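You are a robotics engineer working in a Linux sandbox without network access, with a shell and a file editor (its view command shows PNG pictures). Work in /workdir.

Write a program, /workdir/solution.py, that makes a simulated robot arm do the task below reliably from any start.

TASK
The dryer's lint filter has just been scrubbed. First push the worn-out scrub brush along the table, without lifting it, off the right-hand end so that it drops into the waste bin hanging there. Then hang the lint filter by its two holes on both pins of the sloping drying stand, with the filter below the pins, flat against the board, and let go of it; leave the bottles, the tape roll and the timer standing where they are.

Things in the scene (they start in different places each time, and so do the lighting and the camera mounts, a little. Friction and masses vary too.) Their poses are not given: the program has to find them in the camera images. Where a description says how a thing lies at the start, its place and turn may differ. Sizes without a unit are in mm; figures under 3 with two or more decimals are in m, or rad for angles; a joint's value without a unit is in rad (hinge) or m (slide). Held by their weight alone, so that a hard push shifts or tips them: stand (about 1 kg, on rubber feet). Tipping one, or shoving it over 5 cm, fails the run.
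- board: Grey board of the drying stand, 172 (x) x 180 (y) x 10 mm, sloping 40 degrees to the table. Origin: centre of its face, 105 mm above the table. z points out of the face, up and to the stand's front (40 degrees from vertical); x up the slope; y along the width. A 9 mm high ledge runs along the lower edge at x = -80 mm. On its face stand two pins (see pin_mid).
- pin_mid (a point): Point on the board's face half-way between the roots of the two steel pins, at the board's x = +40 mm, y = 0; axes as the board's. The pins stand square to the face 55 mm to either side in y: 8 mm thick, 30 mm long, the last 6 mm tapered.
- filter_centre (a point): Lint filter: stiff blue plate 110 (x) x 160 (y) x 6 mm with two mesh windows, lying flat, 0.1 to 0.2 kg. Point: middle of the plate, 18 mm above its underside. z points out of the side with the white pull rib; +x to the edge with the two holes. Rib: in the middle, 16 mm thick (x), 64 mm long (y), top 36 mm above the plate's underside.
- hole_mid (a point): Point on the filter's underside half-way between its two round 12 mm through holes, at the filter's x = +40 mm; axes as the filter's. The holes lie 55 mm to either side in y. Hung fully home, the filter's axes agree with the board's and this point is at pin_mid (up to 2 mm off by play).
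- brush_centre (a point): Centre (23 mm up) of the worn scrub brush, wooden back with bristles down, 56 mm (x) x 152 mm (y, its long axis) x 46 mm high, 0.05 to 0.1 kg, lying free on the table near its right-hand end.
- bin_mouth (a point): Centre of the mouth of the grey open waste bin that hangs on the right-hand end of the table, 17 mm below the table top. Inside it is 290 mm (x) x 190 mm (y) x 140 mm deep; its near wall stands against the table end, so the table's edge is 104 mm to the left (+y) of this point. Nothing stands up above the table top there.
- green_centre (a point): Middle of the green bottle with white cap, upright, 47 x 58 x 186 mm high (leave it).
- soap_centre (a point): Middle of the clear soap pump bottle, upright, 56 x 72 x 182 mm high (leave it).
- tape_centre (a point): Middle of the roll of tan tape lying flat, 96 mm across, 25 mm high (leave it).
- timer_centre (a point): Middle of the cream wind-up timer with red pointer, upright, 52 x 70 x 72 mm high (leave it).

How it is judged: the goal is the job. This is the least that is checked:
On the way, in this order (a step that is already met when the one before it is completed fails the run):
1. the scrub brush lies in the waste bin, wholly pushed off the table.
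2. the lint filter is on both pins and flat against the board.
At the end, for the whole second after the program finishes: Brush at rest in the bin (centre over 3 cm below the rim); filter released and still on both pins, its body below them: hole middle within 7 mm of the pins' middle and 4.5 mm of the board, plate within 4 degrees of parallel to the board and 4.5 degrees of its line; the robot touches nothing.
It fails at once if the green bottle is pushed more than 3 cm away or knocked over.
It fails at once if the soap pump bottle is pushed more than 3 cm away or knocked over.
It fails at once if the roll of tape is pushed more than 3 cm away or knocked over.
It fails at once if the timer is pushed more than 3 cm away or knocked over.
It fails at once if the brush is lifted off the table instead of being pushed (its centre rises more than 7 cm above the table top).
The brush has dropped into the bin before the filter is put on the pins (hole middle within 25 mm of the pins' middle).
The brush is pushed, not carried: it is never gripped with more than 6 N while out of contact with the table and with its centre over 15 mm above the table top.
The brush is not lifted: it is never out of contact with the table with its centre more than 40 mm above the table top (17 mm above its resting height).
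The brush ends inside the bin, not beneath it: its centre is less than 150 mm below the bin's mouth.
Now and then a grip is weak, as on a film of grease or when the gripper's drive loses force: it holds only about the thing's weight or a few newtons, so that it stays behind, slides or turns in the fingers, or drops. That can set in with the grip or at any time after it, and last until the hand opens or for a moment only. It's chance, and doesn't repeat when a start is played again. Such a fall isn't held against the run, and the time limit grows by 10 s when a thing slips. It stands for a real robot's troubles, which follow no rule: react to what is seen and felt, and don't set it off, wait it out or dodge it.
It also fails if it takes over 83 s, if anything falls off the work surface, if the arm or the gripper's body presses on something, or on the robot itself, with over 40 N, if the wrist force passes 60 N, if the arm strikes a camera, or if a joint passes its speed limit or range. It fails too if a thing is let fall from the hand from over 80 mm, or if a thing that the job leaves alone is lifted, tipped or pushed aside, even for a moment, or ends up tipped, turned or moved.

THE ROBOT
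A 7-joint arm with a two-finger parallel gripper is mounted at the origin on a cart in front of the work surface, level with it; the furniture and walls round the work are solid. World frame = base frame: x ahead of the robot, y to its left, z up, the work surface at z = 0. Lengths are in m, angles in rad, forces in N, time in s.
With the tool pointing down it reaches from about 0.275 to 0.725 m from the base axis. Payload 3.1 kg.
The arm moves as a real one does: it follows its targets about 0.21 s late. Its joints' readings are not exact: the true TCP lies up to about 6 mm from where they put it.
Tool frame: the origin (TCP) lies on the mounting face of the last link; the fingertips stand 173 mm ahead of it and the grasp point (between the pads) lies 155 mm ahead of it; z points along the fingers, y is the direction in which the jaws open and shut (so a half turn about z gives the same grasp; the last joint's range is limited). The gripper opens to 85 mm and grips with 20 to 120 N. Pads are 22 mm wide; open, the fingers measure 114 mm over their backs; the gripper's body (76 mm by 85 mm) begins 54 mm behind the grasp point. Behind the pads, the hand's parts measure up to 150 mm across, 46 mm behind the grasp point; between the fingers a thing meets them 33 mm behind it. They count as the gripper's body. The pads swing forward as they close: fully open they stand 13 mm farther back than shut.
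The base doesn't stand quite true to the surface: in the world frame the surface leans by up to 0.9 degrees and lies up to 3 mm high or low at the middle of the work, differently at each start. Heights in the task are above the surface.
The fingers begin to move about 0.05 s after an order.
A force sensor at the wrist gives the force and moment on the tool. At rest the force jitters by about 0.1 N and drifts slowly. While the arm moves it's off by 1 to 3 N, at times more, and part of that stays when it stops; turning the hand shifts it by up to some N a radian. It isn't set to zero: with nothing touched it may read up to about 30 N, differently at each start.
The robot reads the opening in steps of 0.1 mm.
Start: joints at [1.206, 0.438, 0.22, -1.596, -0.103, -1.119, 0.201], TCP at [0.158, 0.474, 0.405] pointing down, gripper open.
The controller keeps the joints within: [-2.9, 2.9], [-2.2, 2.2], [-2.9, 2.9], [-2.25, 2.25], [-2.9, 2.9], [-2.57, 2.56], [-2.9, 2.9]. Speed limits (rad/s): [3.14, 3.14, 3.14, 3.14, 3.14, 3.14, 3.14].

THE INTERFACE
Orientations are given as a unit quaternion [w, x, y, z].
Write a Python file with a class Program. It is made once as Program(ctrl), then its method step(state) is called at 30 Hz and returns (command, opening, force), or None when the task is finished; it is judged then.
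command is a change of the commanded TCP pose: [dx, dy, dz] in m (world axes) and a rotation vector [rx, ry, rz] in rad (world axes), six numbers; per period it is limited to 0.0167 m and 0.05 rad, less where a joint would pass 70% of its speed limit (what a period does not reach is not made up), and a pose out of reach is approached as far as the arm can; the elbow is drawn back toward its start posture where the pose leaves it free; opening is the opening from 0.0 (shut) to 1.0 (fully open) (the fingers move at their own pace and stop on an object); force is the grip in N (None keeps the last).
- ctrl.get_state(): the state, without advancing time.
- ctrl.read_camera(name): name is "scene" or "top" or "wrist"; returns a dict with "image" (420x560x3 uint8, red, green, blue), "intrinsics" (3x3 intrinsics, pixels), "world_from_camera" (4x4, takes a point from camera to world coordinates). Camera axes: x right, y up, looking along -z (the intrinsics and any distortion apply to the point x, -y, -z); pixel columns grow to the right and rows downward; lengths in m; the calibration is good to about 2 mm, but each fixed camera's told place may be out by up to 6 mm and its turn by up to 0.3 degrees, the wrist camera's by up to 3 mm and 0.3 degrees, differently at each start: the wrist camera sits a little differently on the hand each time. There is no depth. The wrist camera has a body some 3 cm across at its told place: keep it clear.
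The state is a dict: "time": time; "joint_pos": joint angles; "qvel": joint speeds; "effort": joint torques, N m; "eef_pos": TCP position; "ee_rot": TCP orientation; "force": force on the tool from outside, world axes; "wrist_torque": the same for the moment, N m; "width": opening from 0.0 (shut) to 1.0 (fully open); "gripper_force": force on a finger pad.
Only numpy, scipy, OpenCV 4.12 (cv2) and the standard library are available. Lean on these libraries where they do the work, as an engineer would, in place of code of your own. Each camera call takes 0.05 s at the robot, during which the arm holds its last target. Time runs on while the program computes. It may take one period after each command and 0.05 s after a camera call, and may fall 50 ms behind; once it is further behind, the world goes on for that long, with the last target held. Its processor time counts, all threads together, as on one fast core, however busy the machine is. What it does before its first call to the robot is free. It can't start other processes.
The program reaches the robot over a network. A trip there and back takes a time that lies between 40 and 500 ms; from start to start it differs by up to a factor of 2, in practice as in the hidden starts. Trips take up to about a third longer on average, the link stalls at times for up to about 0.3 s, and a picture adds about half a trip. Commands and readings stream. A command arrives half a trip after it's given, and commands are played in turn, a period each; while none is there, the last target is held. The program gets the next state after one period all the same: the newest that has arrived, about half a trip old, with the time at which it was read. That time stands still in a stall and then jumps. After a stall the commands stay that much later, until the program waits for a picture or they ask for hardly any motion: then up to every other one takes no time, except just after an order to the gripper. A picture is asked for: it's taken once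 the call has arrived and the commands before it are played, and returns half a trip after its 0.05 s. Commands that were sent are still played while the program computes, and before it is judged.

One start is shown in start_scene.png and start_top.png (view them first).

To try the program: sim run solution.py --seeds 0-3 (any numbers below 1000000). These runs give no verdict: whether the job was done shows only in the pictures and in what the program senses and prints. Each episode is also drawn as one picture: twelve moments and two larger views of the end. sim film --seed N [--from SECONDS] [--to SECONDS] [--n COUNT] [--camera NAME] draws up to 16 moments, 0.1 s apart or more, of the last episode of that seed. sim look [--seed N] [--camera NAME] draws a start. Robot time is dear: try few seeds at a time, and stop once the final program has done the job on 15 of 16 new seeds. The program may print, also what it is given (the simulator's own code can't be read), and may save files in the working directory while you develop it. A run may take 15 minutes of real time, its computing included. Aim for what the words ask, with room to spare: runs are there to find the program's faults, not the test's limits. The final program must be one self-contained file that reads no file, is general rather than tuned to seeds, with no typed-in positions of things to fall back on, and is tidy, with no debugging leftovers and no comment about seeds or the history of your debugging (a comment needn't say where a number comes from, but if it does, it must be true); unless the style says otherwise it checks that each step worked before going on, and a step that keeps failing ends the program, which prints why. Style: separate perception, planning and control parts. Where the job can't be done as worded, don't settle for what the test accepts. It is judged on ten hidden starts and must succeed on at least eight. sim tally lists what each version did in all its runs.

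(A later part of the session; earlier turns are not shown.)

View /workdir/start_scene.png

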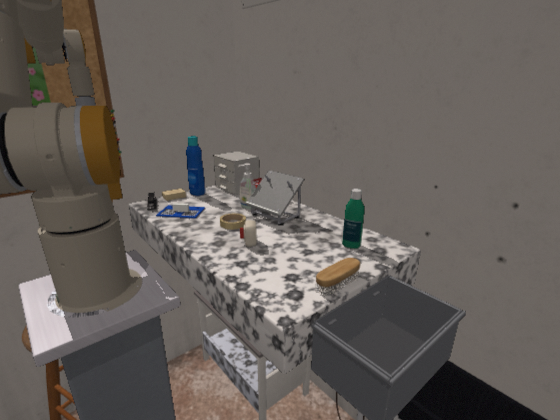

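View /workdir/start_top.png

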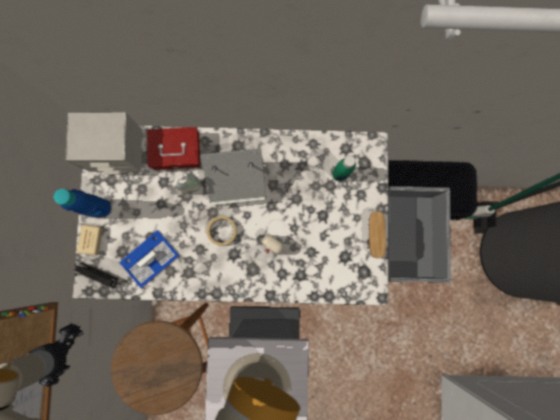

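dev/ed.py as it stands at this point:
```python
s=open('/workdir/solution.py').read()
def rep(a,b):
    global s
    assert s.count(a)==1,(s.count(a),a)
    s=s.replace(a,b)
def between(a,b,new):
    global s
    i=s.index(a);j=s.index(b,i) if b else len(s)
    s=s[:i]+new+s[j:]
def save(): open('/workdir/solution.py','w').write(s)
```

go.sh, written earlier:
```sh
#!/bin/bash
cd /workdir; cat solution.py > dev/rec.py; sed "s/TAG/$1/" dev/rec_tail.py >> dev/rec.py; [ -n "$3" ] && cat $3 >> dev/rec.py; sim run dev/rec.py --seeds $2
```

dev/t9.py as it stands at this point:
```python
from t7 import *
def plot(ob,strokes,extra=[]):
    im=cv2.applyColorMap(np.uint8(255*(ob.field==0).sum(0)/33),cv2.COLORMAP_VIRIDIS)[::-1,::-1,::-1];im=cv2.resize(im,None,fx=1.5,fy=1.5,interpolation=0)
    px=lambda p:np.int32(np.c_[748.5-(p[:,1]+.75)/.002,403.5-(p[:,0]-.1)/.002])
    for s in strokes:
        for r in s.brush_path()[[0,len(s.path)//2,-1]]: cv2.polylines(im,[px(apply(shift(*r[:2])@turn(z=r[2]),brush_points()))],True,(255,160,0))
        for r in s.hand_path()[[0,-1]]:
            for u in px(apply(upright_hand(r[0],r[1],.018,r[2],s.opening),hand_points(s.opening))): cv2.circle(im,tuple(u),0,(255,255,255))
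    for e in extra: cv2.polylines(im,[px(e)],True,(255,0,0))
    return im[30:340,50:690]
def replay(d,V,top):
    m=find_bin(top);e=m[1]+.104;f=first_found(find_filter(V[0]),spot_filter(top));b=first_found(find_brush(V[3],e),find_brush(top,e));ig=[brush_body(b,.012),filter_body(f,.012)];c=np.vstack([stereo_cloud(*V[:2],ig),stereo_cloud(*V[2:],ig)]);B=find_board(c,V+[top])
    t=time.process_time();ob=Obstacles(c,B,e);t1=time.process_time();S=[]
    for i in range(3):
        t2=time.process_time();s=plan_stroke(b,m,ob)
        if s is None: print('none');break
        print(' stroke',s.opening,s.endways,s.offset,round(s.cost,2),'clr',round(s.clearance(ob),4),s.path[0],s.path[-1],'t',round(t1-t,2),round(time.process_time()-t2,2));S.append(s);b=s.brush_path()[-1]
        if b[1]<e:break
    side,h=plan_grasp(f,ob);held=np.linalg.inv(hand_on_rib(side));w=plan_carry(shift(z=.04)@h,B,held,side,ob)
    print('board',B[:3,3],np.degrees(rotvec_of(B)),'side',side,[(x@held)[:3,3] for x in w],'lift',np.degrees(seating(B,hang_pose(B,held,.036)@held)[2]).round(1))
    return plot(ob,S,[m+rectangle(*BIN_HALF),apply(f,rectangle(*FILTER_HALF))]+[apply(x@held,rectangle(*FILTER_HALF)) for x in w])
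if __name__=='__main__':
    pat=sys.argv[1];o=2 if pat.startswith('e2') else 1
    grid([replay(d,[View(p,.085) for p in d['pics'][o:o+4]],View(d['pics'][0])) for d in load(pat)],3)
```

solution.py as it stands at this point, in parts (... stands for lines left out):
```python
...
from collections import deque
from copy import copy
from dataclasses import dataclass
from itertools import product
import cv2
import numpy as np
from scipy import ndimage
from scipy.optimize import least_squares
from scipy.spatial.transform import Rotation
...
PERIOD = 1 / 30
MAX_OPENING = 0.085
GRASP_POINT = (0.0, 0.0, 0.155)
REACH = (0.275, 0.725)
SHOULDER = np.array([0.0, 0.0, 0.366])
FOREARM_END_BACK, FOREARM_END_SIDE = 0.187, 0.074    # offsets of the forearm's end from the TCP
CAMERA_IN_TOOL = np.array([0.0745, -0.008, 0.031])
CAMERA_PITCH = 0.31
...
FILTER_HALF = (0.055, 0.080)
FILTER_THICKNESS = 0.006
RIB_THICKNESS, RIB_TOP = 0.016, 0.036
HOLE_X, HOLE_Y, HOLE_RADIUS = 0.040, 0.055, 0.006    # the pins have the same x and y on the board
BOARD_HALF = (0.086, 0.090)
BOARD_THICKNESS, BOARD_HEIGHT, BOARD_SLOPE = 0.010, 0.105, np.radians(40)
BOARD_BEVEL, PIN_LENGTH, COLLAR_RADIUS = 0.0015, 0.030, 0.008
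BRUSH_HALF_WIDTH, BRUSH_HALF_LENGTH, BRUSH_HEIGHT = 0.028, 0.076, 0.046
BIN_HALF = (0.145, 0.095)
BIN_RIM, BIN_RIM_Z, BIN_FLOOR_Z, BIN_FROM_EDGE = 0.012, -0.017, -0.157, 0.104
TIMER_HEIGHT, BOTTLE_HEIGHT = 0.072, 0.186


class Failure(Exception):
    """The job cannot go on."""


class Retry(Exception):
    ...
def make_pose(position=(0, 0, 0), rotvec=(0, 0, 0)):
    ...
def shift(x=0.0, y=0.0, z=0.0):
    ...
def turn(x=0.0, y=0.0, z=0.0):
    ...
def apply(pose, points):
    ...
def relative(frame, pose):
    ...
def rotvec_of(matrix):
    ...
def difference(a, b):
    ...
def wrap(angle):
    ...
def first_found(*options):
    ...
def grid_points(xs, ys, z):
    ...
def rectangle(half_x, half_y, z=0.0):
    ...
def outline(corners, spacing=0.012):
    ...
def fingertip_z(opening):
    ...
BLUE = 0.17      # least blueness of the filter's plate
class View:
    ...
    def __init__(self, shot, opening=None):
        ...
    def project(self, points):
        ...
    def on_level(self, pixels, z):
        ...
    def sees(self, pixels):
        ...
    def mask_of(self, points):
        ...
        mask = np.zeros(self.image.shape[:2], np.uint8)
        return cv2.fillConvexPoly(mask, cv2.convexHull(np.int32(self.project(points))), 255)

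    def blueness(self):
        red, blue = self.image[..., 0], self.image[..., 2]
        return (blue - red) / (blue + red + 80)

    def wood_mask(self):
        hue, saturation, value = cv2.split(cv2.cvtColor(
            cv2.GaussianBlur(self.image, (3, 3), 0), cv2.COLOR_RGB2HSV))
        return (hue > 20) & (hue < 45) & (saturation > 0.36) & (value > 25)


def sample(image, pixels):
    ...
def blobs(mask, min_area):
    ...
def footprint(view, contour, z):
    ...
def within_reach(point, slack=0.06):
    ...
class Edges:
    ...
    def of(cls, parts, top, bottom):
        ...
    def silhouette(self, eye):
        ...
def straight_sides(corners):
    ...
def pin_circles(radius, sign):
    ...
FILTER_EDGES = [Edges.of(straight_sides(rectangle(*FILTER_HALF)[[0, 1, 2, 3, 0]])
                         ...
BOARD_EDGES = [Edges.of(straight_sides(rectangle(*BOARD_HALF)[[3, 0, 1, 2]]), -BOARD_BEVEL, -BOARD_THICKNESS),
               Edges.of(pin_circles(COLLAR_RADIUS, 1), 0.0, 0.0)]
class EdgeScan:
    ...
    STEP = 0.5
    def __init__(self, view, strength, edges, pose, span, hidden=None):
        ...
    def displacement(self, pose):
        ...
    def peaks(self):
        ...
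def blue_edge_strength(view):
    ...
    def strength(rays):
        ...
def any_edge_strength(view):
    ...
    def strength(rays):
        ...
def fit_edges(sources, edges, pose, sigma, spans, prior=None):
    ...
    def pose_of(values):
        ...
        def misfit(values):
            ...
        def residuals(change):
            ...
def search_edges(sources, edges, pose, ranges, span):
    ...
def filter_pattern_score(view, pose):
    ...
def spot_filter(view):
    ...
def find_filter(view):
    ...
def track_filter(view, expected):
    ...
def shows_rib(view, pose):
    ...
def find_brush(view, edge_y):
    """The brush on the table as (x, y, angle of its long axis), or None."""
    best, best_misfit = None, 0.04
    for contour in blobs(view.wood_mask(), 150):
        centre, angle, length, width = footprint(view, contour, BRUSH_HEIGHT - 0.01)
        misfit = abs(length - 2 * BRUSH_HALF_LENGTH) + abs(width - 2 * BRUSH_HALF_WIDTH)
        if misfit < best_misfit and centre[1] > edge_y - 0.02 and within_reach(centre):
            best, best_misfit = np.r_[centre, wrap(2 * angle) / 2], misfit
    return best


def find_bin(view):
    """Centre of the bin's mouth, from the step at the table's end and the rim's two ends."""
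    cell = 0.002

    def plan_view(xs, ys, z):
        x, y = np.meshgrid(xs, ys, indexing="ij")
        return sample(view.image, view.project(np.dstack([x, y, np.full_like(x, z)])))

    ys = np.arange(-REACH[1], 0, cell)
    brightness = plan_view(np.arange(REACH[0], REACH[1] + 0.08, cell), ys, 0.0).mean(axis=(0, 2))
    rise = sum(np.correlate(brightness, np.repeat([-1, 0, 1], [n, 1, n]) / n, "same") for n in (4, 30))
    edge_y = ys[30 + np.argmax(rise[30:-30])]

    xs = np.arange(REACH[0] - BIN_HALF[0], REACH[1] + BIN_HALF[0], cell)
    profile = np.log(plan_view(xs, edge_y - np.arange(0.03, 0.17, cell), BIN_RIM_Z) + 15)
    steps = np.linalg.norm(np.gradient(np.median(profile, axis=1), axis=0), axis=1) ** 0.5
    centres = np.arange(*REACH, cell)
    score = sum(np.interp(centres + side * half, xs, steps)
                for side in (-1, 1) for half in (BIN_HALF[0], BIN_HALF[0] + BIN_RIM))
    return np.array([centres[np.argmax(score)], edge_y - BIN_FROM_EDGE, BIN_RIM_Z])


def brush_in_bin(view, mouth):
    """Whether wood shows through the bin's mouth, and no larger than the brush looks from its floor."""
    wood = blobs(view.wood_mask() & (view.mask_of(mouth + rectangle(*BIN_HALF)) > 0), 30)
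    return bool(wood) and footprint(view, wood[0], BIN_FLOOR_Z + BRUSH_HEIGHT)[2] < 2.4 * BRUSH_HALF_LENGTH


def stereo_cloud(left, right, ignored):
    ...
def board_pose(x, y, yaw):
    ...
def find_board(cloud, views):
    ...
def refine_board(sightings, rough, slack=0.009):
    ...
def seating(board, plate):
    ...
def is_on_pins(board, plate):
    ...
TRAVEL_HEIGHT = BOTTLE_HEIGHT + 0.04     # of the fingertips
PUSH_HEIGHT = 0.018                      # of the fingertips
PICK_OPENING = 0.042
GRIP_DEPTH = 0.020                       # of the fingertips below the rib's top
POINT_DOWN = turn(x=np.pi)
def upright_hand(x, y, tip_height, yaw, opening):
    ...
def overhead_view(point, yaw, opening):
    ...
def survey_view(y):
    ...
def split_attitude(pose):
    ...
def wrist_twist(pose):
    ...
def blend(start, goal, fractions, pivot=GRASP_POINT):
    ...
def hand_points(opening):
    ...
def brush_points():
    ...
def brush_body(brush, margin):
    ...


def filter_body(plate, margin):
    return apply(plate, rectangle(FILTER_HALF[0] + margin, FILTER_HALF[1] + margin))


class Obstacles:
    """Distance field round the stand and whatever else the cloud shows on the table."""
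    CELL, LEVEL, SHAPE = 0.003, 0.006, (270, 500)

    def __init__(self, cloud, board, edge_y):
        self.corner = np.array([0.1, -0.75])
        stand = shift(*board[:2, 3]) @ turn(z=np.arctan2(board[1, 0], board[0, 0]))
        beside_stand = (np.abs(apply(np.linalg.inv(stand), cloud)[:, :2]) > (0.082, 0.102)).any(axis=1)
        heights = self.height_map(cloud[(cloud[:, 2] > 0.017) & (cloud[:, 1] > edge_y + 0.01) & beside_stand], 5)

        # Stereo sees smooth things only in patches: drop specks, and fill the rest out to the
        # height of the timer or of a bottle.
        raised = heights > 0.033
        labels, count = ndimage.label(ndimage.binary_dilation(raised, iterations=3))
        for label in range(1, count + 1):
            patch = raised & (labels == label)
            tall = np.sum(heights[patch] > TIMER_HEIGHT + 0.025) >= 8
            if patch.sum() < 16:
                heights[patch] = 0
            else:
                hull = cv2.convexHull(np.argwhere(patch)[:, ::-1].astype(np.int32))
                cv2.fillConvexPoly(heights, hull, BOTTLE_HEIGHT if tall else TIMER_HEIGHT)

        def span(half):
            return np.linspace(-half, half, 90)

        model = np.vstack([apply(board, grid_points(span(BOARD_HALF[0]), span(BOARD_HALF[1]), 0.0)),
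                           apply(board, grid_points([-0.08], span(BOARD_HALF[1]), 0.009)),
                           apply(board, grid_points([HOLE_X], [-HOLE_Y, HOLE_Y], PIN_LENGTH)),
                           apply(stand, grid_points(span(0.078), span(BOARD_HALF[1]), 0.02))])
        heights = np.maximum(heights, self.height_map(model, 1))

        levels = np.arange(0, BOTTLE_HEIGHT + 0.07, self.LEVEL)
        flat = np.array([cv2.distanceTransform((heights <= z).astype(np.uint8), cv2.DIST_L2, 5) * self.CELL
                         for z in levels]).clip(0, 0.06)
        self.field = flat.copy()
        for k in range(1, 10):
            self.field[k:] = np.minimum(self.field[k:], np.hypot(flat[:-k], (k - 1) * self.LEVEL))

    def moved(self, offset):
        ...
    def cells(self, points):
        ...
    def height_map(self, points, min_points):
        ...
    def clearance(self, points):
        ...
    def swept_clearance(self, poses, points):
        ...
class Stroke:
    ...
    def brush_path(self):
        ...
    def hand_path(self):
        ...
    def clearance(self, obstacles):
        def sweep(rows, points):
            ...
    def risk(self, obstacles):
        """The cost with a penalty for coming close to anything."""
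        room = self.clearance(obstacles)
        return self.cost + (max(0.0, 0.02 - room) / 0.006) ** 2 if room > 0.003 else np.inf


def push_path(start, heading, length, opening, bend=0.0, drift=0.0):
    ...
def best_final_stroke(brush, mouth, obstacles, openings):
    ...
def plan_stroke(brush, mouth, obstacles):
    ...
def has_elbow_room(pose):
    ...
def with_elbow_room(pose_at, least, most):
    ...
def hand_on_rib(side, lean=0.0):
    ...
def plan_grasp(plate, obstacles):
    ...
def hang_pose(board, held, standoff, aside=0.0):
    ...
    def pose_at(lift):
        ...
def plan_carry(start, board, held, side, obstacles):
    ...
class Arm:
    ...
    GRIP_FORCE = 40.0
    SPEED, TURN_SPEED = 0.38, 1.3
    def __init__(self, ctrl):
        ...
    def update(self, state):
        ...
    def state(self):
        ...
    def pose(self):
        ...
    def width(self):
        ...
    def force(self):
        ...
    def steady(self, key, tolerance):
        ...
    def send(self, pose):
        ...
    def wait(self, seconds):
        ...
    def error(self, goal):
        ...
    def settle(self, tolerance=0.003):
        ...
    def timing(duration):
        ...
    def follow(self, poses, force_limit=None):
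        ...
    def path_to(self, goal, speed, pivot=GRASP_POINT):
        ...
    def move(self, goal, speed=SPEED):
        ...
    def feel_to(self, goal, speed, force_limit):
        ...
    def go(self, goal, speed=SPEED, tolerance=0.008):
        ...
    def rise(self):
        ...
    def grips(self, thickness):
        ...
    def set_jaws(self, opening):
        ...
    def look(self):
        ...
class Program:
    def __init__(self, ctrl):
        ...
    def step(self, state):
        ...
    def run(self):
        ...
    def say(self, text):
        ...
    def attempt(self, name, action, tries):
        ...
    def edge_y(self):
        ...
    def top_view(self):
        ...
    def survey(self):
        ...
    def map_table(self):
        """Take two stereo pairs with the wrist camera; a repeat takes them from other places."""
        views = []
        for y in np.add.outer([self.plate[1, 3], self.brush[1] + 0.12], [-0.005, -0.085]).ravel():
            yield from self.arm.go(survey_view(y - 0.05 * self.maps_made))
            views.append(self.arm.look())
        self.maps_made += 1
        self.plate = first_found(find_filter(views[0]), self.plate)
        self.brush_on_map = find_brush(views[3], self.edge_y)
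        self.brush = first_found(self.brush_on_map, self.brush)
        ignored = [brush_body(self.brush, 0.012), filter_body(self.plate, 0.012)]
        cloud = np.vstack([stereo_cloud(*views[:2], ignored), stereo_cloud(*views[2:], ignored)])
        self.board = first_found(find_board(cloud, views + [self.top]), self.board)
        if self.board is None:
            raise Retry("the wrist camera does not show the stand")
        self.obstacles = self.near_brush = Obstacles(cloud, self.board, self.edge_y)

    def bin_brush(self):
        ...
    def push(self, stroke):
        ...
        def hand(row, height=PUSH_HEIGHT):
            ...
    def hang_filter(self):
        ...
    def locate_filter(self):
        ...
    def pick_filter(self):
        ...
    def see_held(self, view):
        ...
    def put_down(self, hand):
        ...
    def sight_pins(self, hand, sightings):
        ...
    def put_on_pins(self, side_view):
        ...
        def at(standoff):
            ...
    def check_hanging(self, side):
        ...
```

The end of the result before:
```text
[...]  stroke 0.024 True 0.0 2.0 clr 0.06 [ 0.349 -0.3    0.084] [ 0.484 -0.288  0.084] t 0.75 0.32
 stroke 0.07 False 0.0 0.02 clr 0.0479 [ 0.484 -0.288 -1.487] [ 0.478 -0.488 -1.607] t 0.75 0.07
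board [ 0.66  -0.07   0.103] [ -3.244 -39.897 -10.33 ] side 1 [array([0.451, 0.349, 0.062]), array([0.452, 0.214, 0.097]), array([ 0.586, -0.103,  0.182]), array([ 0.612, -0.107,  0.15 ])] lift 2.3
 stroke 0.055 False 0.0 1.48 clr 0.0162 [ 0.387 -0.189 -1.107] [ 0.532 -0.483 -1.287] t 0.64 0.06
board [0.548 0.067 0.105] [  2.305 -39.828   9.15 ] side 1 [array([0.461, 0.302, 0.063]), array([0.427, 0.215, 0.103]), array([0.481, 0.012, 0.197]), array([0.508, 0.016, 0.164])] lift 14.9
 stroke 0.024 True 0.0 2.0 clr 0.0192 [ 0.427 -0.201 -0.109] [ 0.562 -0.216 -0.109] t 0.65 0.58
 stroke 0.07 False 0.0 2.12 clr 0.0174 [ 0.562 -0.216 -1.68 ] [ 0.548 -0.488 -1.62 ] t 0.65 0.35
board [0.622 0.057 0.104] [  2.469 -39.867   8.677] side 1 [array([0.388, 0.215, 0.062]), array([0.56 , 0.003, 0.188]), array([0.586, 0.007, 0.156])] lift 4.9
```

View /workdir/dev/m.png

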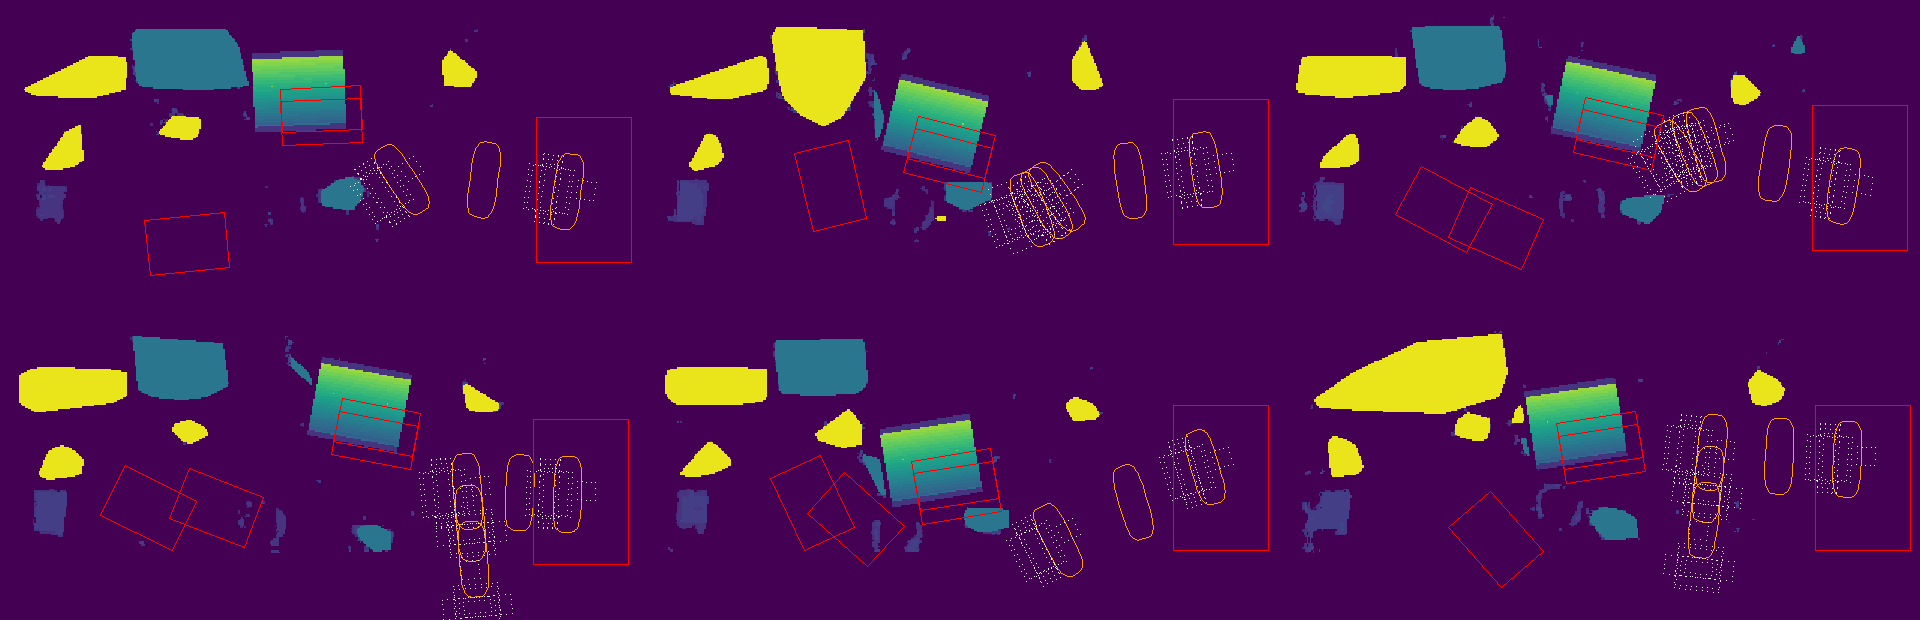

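```bash
cd /workdir/dev; python3 - <<'E'
from ed import *
rep('''    def wood_mask(self):
''','''    def tan_mask(self, hues=(20, 45), least_saturation=0.36):
        """Pixels of the brush's wood or, given other limits, of the tape."""
''')
rep('(hue > 20) & (hue < 45) & (saturation > 0.36)','(hue > hues[0]) & (hue < hues[1]) & (saturation > least_saturation)')
import ed; ed.s=ed.s.replace('wood_mask()','tan_mask()')
rep('def find_bin(view)','''def find_tape(views):
    """Points on the rim of the tape roll, which is too thin for stereo; none if it does not show."""
    for view in views:
        for contour in blobs(view.tan_mask((30, 62), 0.3), 500):
            centre, _, length, width = footprint(view, contour, TAPE_HEIGHT / 2)
            if max(abs(length - TAPE_DIAMETER), abs(width - TAPE_DIAMETER)) < 0.015 and within_reach(centre):
                return view.on_level(contour, TAPE_HEIGHT / 2) * (1, 1, 2)
    return np.zeros((0, 3))


def find_bin(view)''')
rep('TIMER_HEIGHT, BOTTLE_HEIGHT = 0.072, 0.186','TAPE_DIAMETER, TAPE_HEIGHT, TIMER_HEIGHT, BOTTLE_HEIGHT = 0.096, 0.025, 0.072, 0.186')
rep('round the stand and whatever else the cloud shows on the table','round the stand, the tape and whatever else the cloud shows on the table')
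rep('def __init__(self, cloud, board, edge_y)','def __init__(self, cloud, board, tape, edge_y)')
rep('(cloud[:, 2] > 0.017)','(cloud[:, 2] > 0.033)')
rep('raised = heights > 0.033','raised = heights > 0')
rep('''            if patch.sum() < 16:
                heights[patch] = 0
            else:
''','''            heights[patch] = 0
            if patch.sum() >= 16:
''')
rep('''span(BOARD_HALF[1]), 0.02))])''','''span(BOARD_HALF[1]), 0.02)), tape])''')
rep('''                hull = cv2.convexHull(np.argwhere(patch)[:, ::-1].astype(np.int32))
                cv2.fillConvexPoly(heights,''','''                hull = cv2.convexHull(np.argwhere(patch)[:, ::-1].astype(np.int32))
                cv2.fillConvexPoly(solid,''')
rep('''            heights[patch] = 0
''','')
rep('''        raised = heights > 0
''','''        raised, solid = heights > 0, np.zeros(self.SHAPE)
''')
rep('''        heights = np.maximum(heights, self.height_map(model, 1))''','''        # Block matching widens things along the baseline, by about a cell on either side.
        heights = np.maximum(ndimage.minimum_filter1d(solid, 3, axis=1), self.height_map(model, 1))''')
rep('if room > 0.003','if room > 0.002')
rep('Obstacles(cloud, self.board, self.edge_y)','Obstacles(cloud, self.board, find_tape(views[1:]), self.edge_y)')
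save()
E
sed -i 's/Obstacles(c,B,e)/Obstacles(c,B,find_tape(V[1:]),e)/' t9.py
export OMP_NUM_THREADS=1 OPENBLAS_NUM_THREADS=1; python3 t9.py 'r[12]_*' | grep stroke; cd ..; dev/go.sh r3 10-13
```

View /workdir/dev/m.png

```text
 stroke 0.04 False 0.0 1.58 clr 0.0108 [ 0.488 -0.157 -0.992] [ 0.464 -0.489 -1.532] t 0.65 0.41
 stroke 0.016 False -0.004 2.88 clr 0.0168 [ 0.428 -0.137 -1.203] [ 0.454 -0.187 -0.948] t 0.59 0.61
 stroke 0.07 False 0.0 0.31 clr 0.042 [ 0.454 -0.187 -0.948] [ 0.507 -0.484 -1.428] t 0.59 0.04
 stroke 0.016 False 0.004 2.88 clr 0.0113 [ 0.535 -0.154 -1.046] [ 0.557 -0.205 -1.301] t 0.63 0.41
 stroke 0.07 False 0.0 0.61 clr 0.015 [ 0.557 -0.205 -1.301] [ 0.475 -0.48  -1.721] t 0.63 0.06
 stroke 0.024 True 0.0 2.0 clr 0.06 [ 0.349 -0.3    0.084] [ 0.484 -0.288  0.084] t 0.54 0.23
 stroke 0.07 False 0.0 0.02 clr 0.06 [ 0.484 -0.288 -1.487] [ 0.478 -0.488 -1.607] t 0.54 0.04
 stroke 0.055 False 0.0 1.48 clr 0.0192 [ 0.387 -0.189 -1.107] [ 0.532 -0.483 -1.287] t 0.61 0.05
 stroke 0.07 False 0.0 0.66 clr 0.0514 [ 0.427 -0.201 -1.68 ] [ 0.53  -0.487 -1.38 ] t 0.51 0.04
seed 10: ran (51.39 s, 0.76 s of it while the program computed)
  peaks (forces smoothed over 0.04 s; joint_speed as a share of its limit): {'wrist_N': 15.55, 'joint_speed': 0.43}
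  printed:
    [ 27.8 s] the brush is in the bin
    [ 50.0 s] the holes are 2.0 mm off the pins and 2.6 mm above the board; the plate is 1.2 degrees off parallel
    [ 50.0 s] done: the brush is in the bin and the filter hangs on both pins
    /workdir/data/r3_219258808.pkl
seed 11: ran (44.83 s, 0.36 s of it while the program computed)
  peaks (forces smoothed over 0.04 s; joint_speed as a share of its limit): {'wrist_N': 9.38, 'joint_speed': 0.42}
  printed:
    [ 20.0 s] the brush is in the bin
    [ 43.4 s] the holes are 2.1 mm off the pins and 1.0 mm above the board; the plate is 0.4 degrees off parallel
    [ 43.4 s] done: the brush is in the bin and the filter hangs on both pins
    /workdir/data/r3_219259757.pkl
seed 12: ran (41.04 s, 0.63 s of it while the program computed)
  peaks (forces smoothed over 0.04 s; joint_speed as a share of its limit): {'wrist_N': 6.95, 'joint_speed': 0.44}
  printed:
    [ 17.9 s] the brush is in the bin
    [ 39.7 s] the holes are 2.1 mm off the pins and -0.3 mm above the board; the plate is 1.2 degrees off parallel
    [ 39.7 s] done: the brush is in the bin and the filter hangs on both pins
    /workdir/data/r3_219244348.pkl
seed 13: ran (45.1 s, 0.59 s of it while the program computed)
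  peaks (forces smoothed over 0.04 s; joint_speed as a share of its limit): {'wrist_N': 13.08, 'joint_speed': 0.44}
  printed:
    [ 19.2 s] the brush is in the bin
    [ 43.7 s] the holes are 1.9 mm off the pins and 1.8 mm above the board; the plate is 0.9 degrees off parallel
    [ 43.7 s] done: the brush is in the bin and the filter hangs on both pins
    /workdir/data/r3_219253518.pkl
seed 10 drawn, picture: /workdir/pics/film_35_10.png
seed 11 drawn, picture: /workdir/pics/film_35_11.png
seed 12 drawn, picture: /workdir/pics/film_35_12.png
seed 13 drawn, picture: /workdir/pics/film_35_13.png
4 run
```

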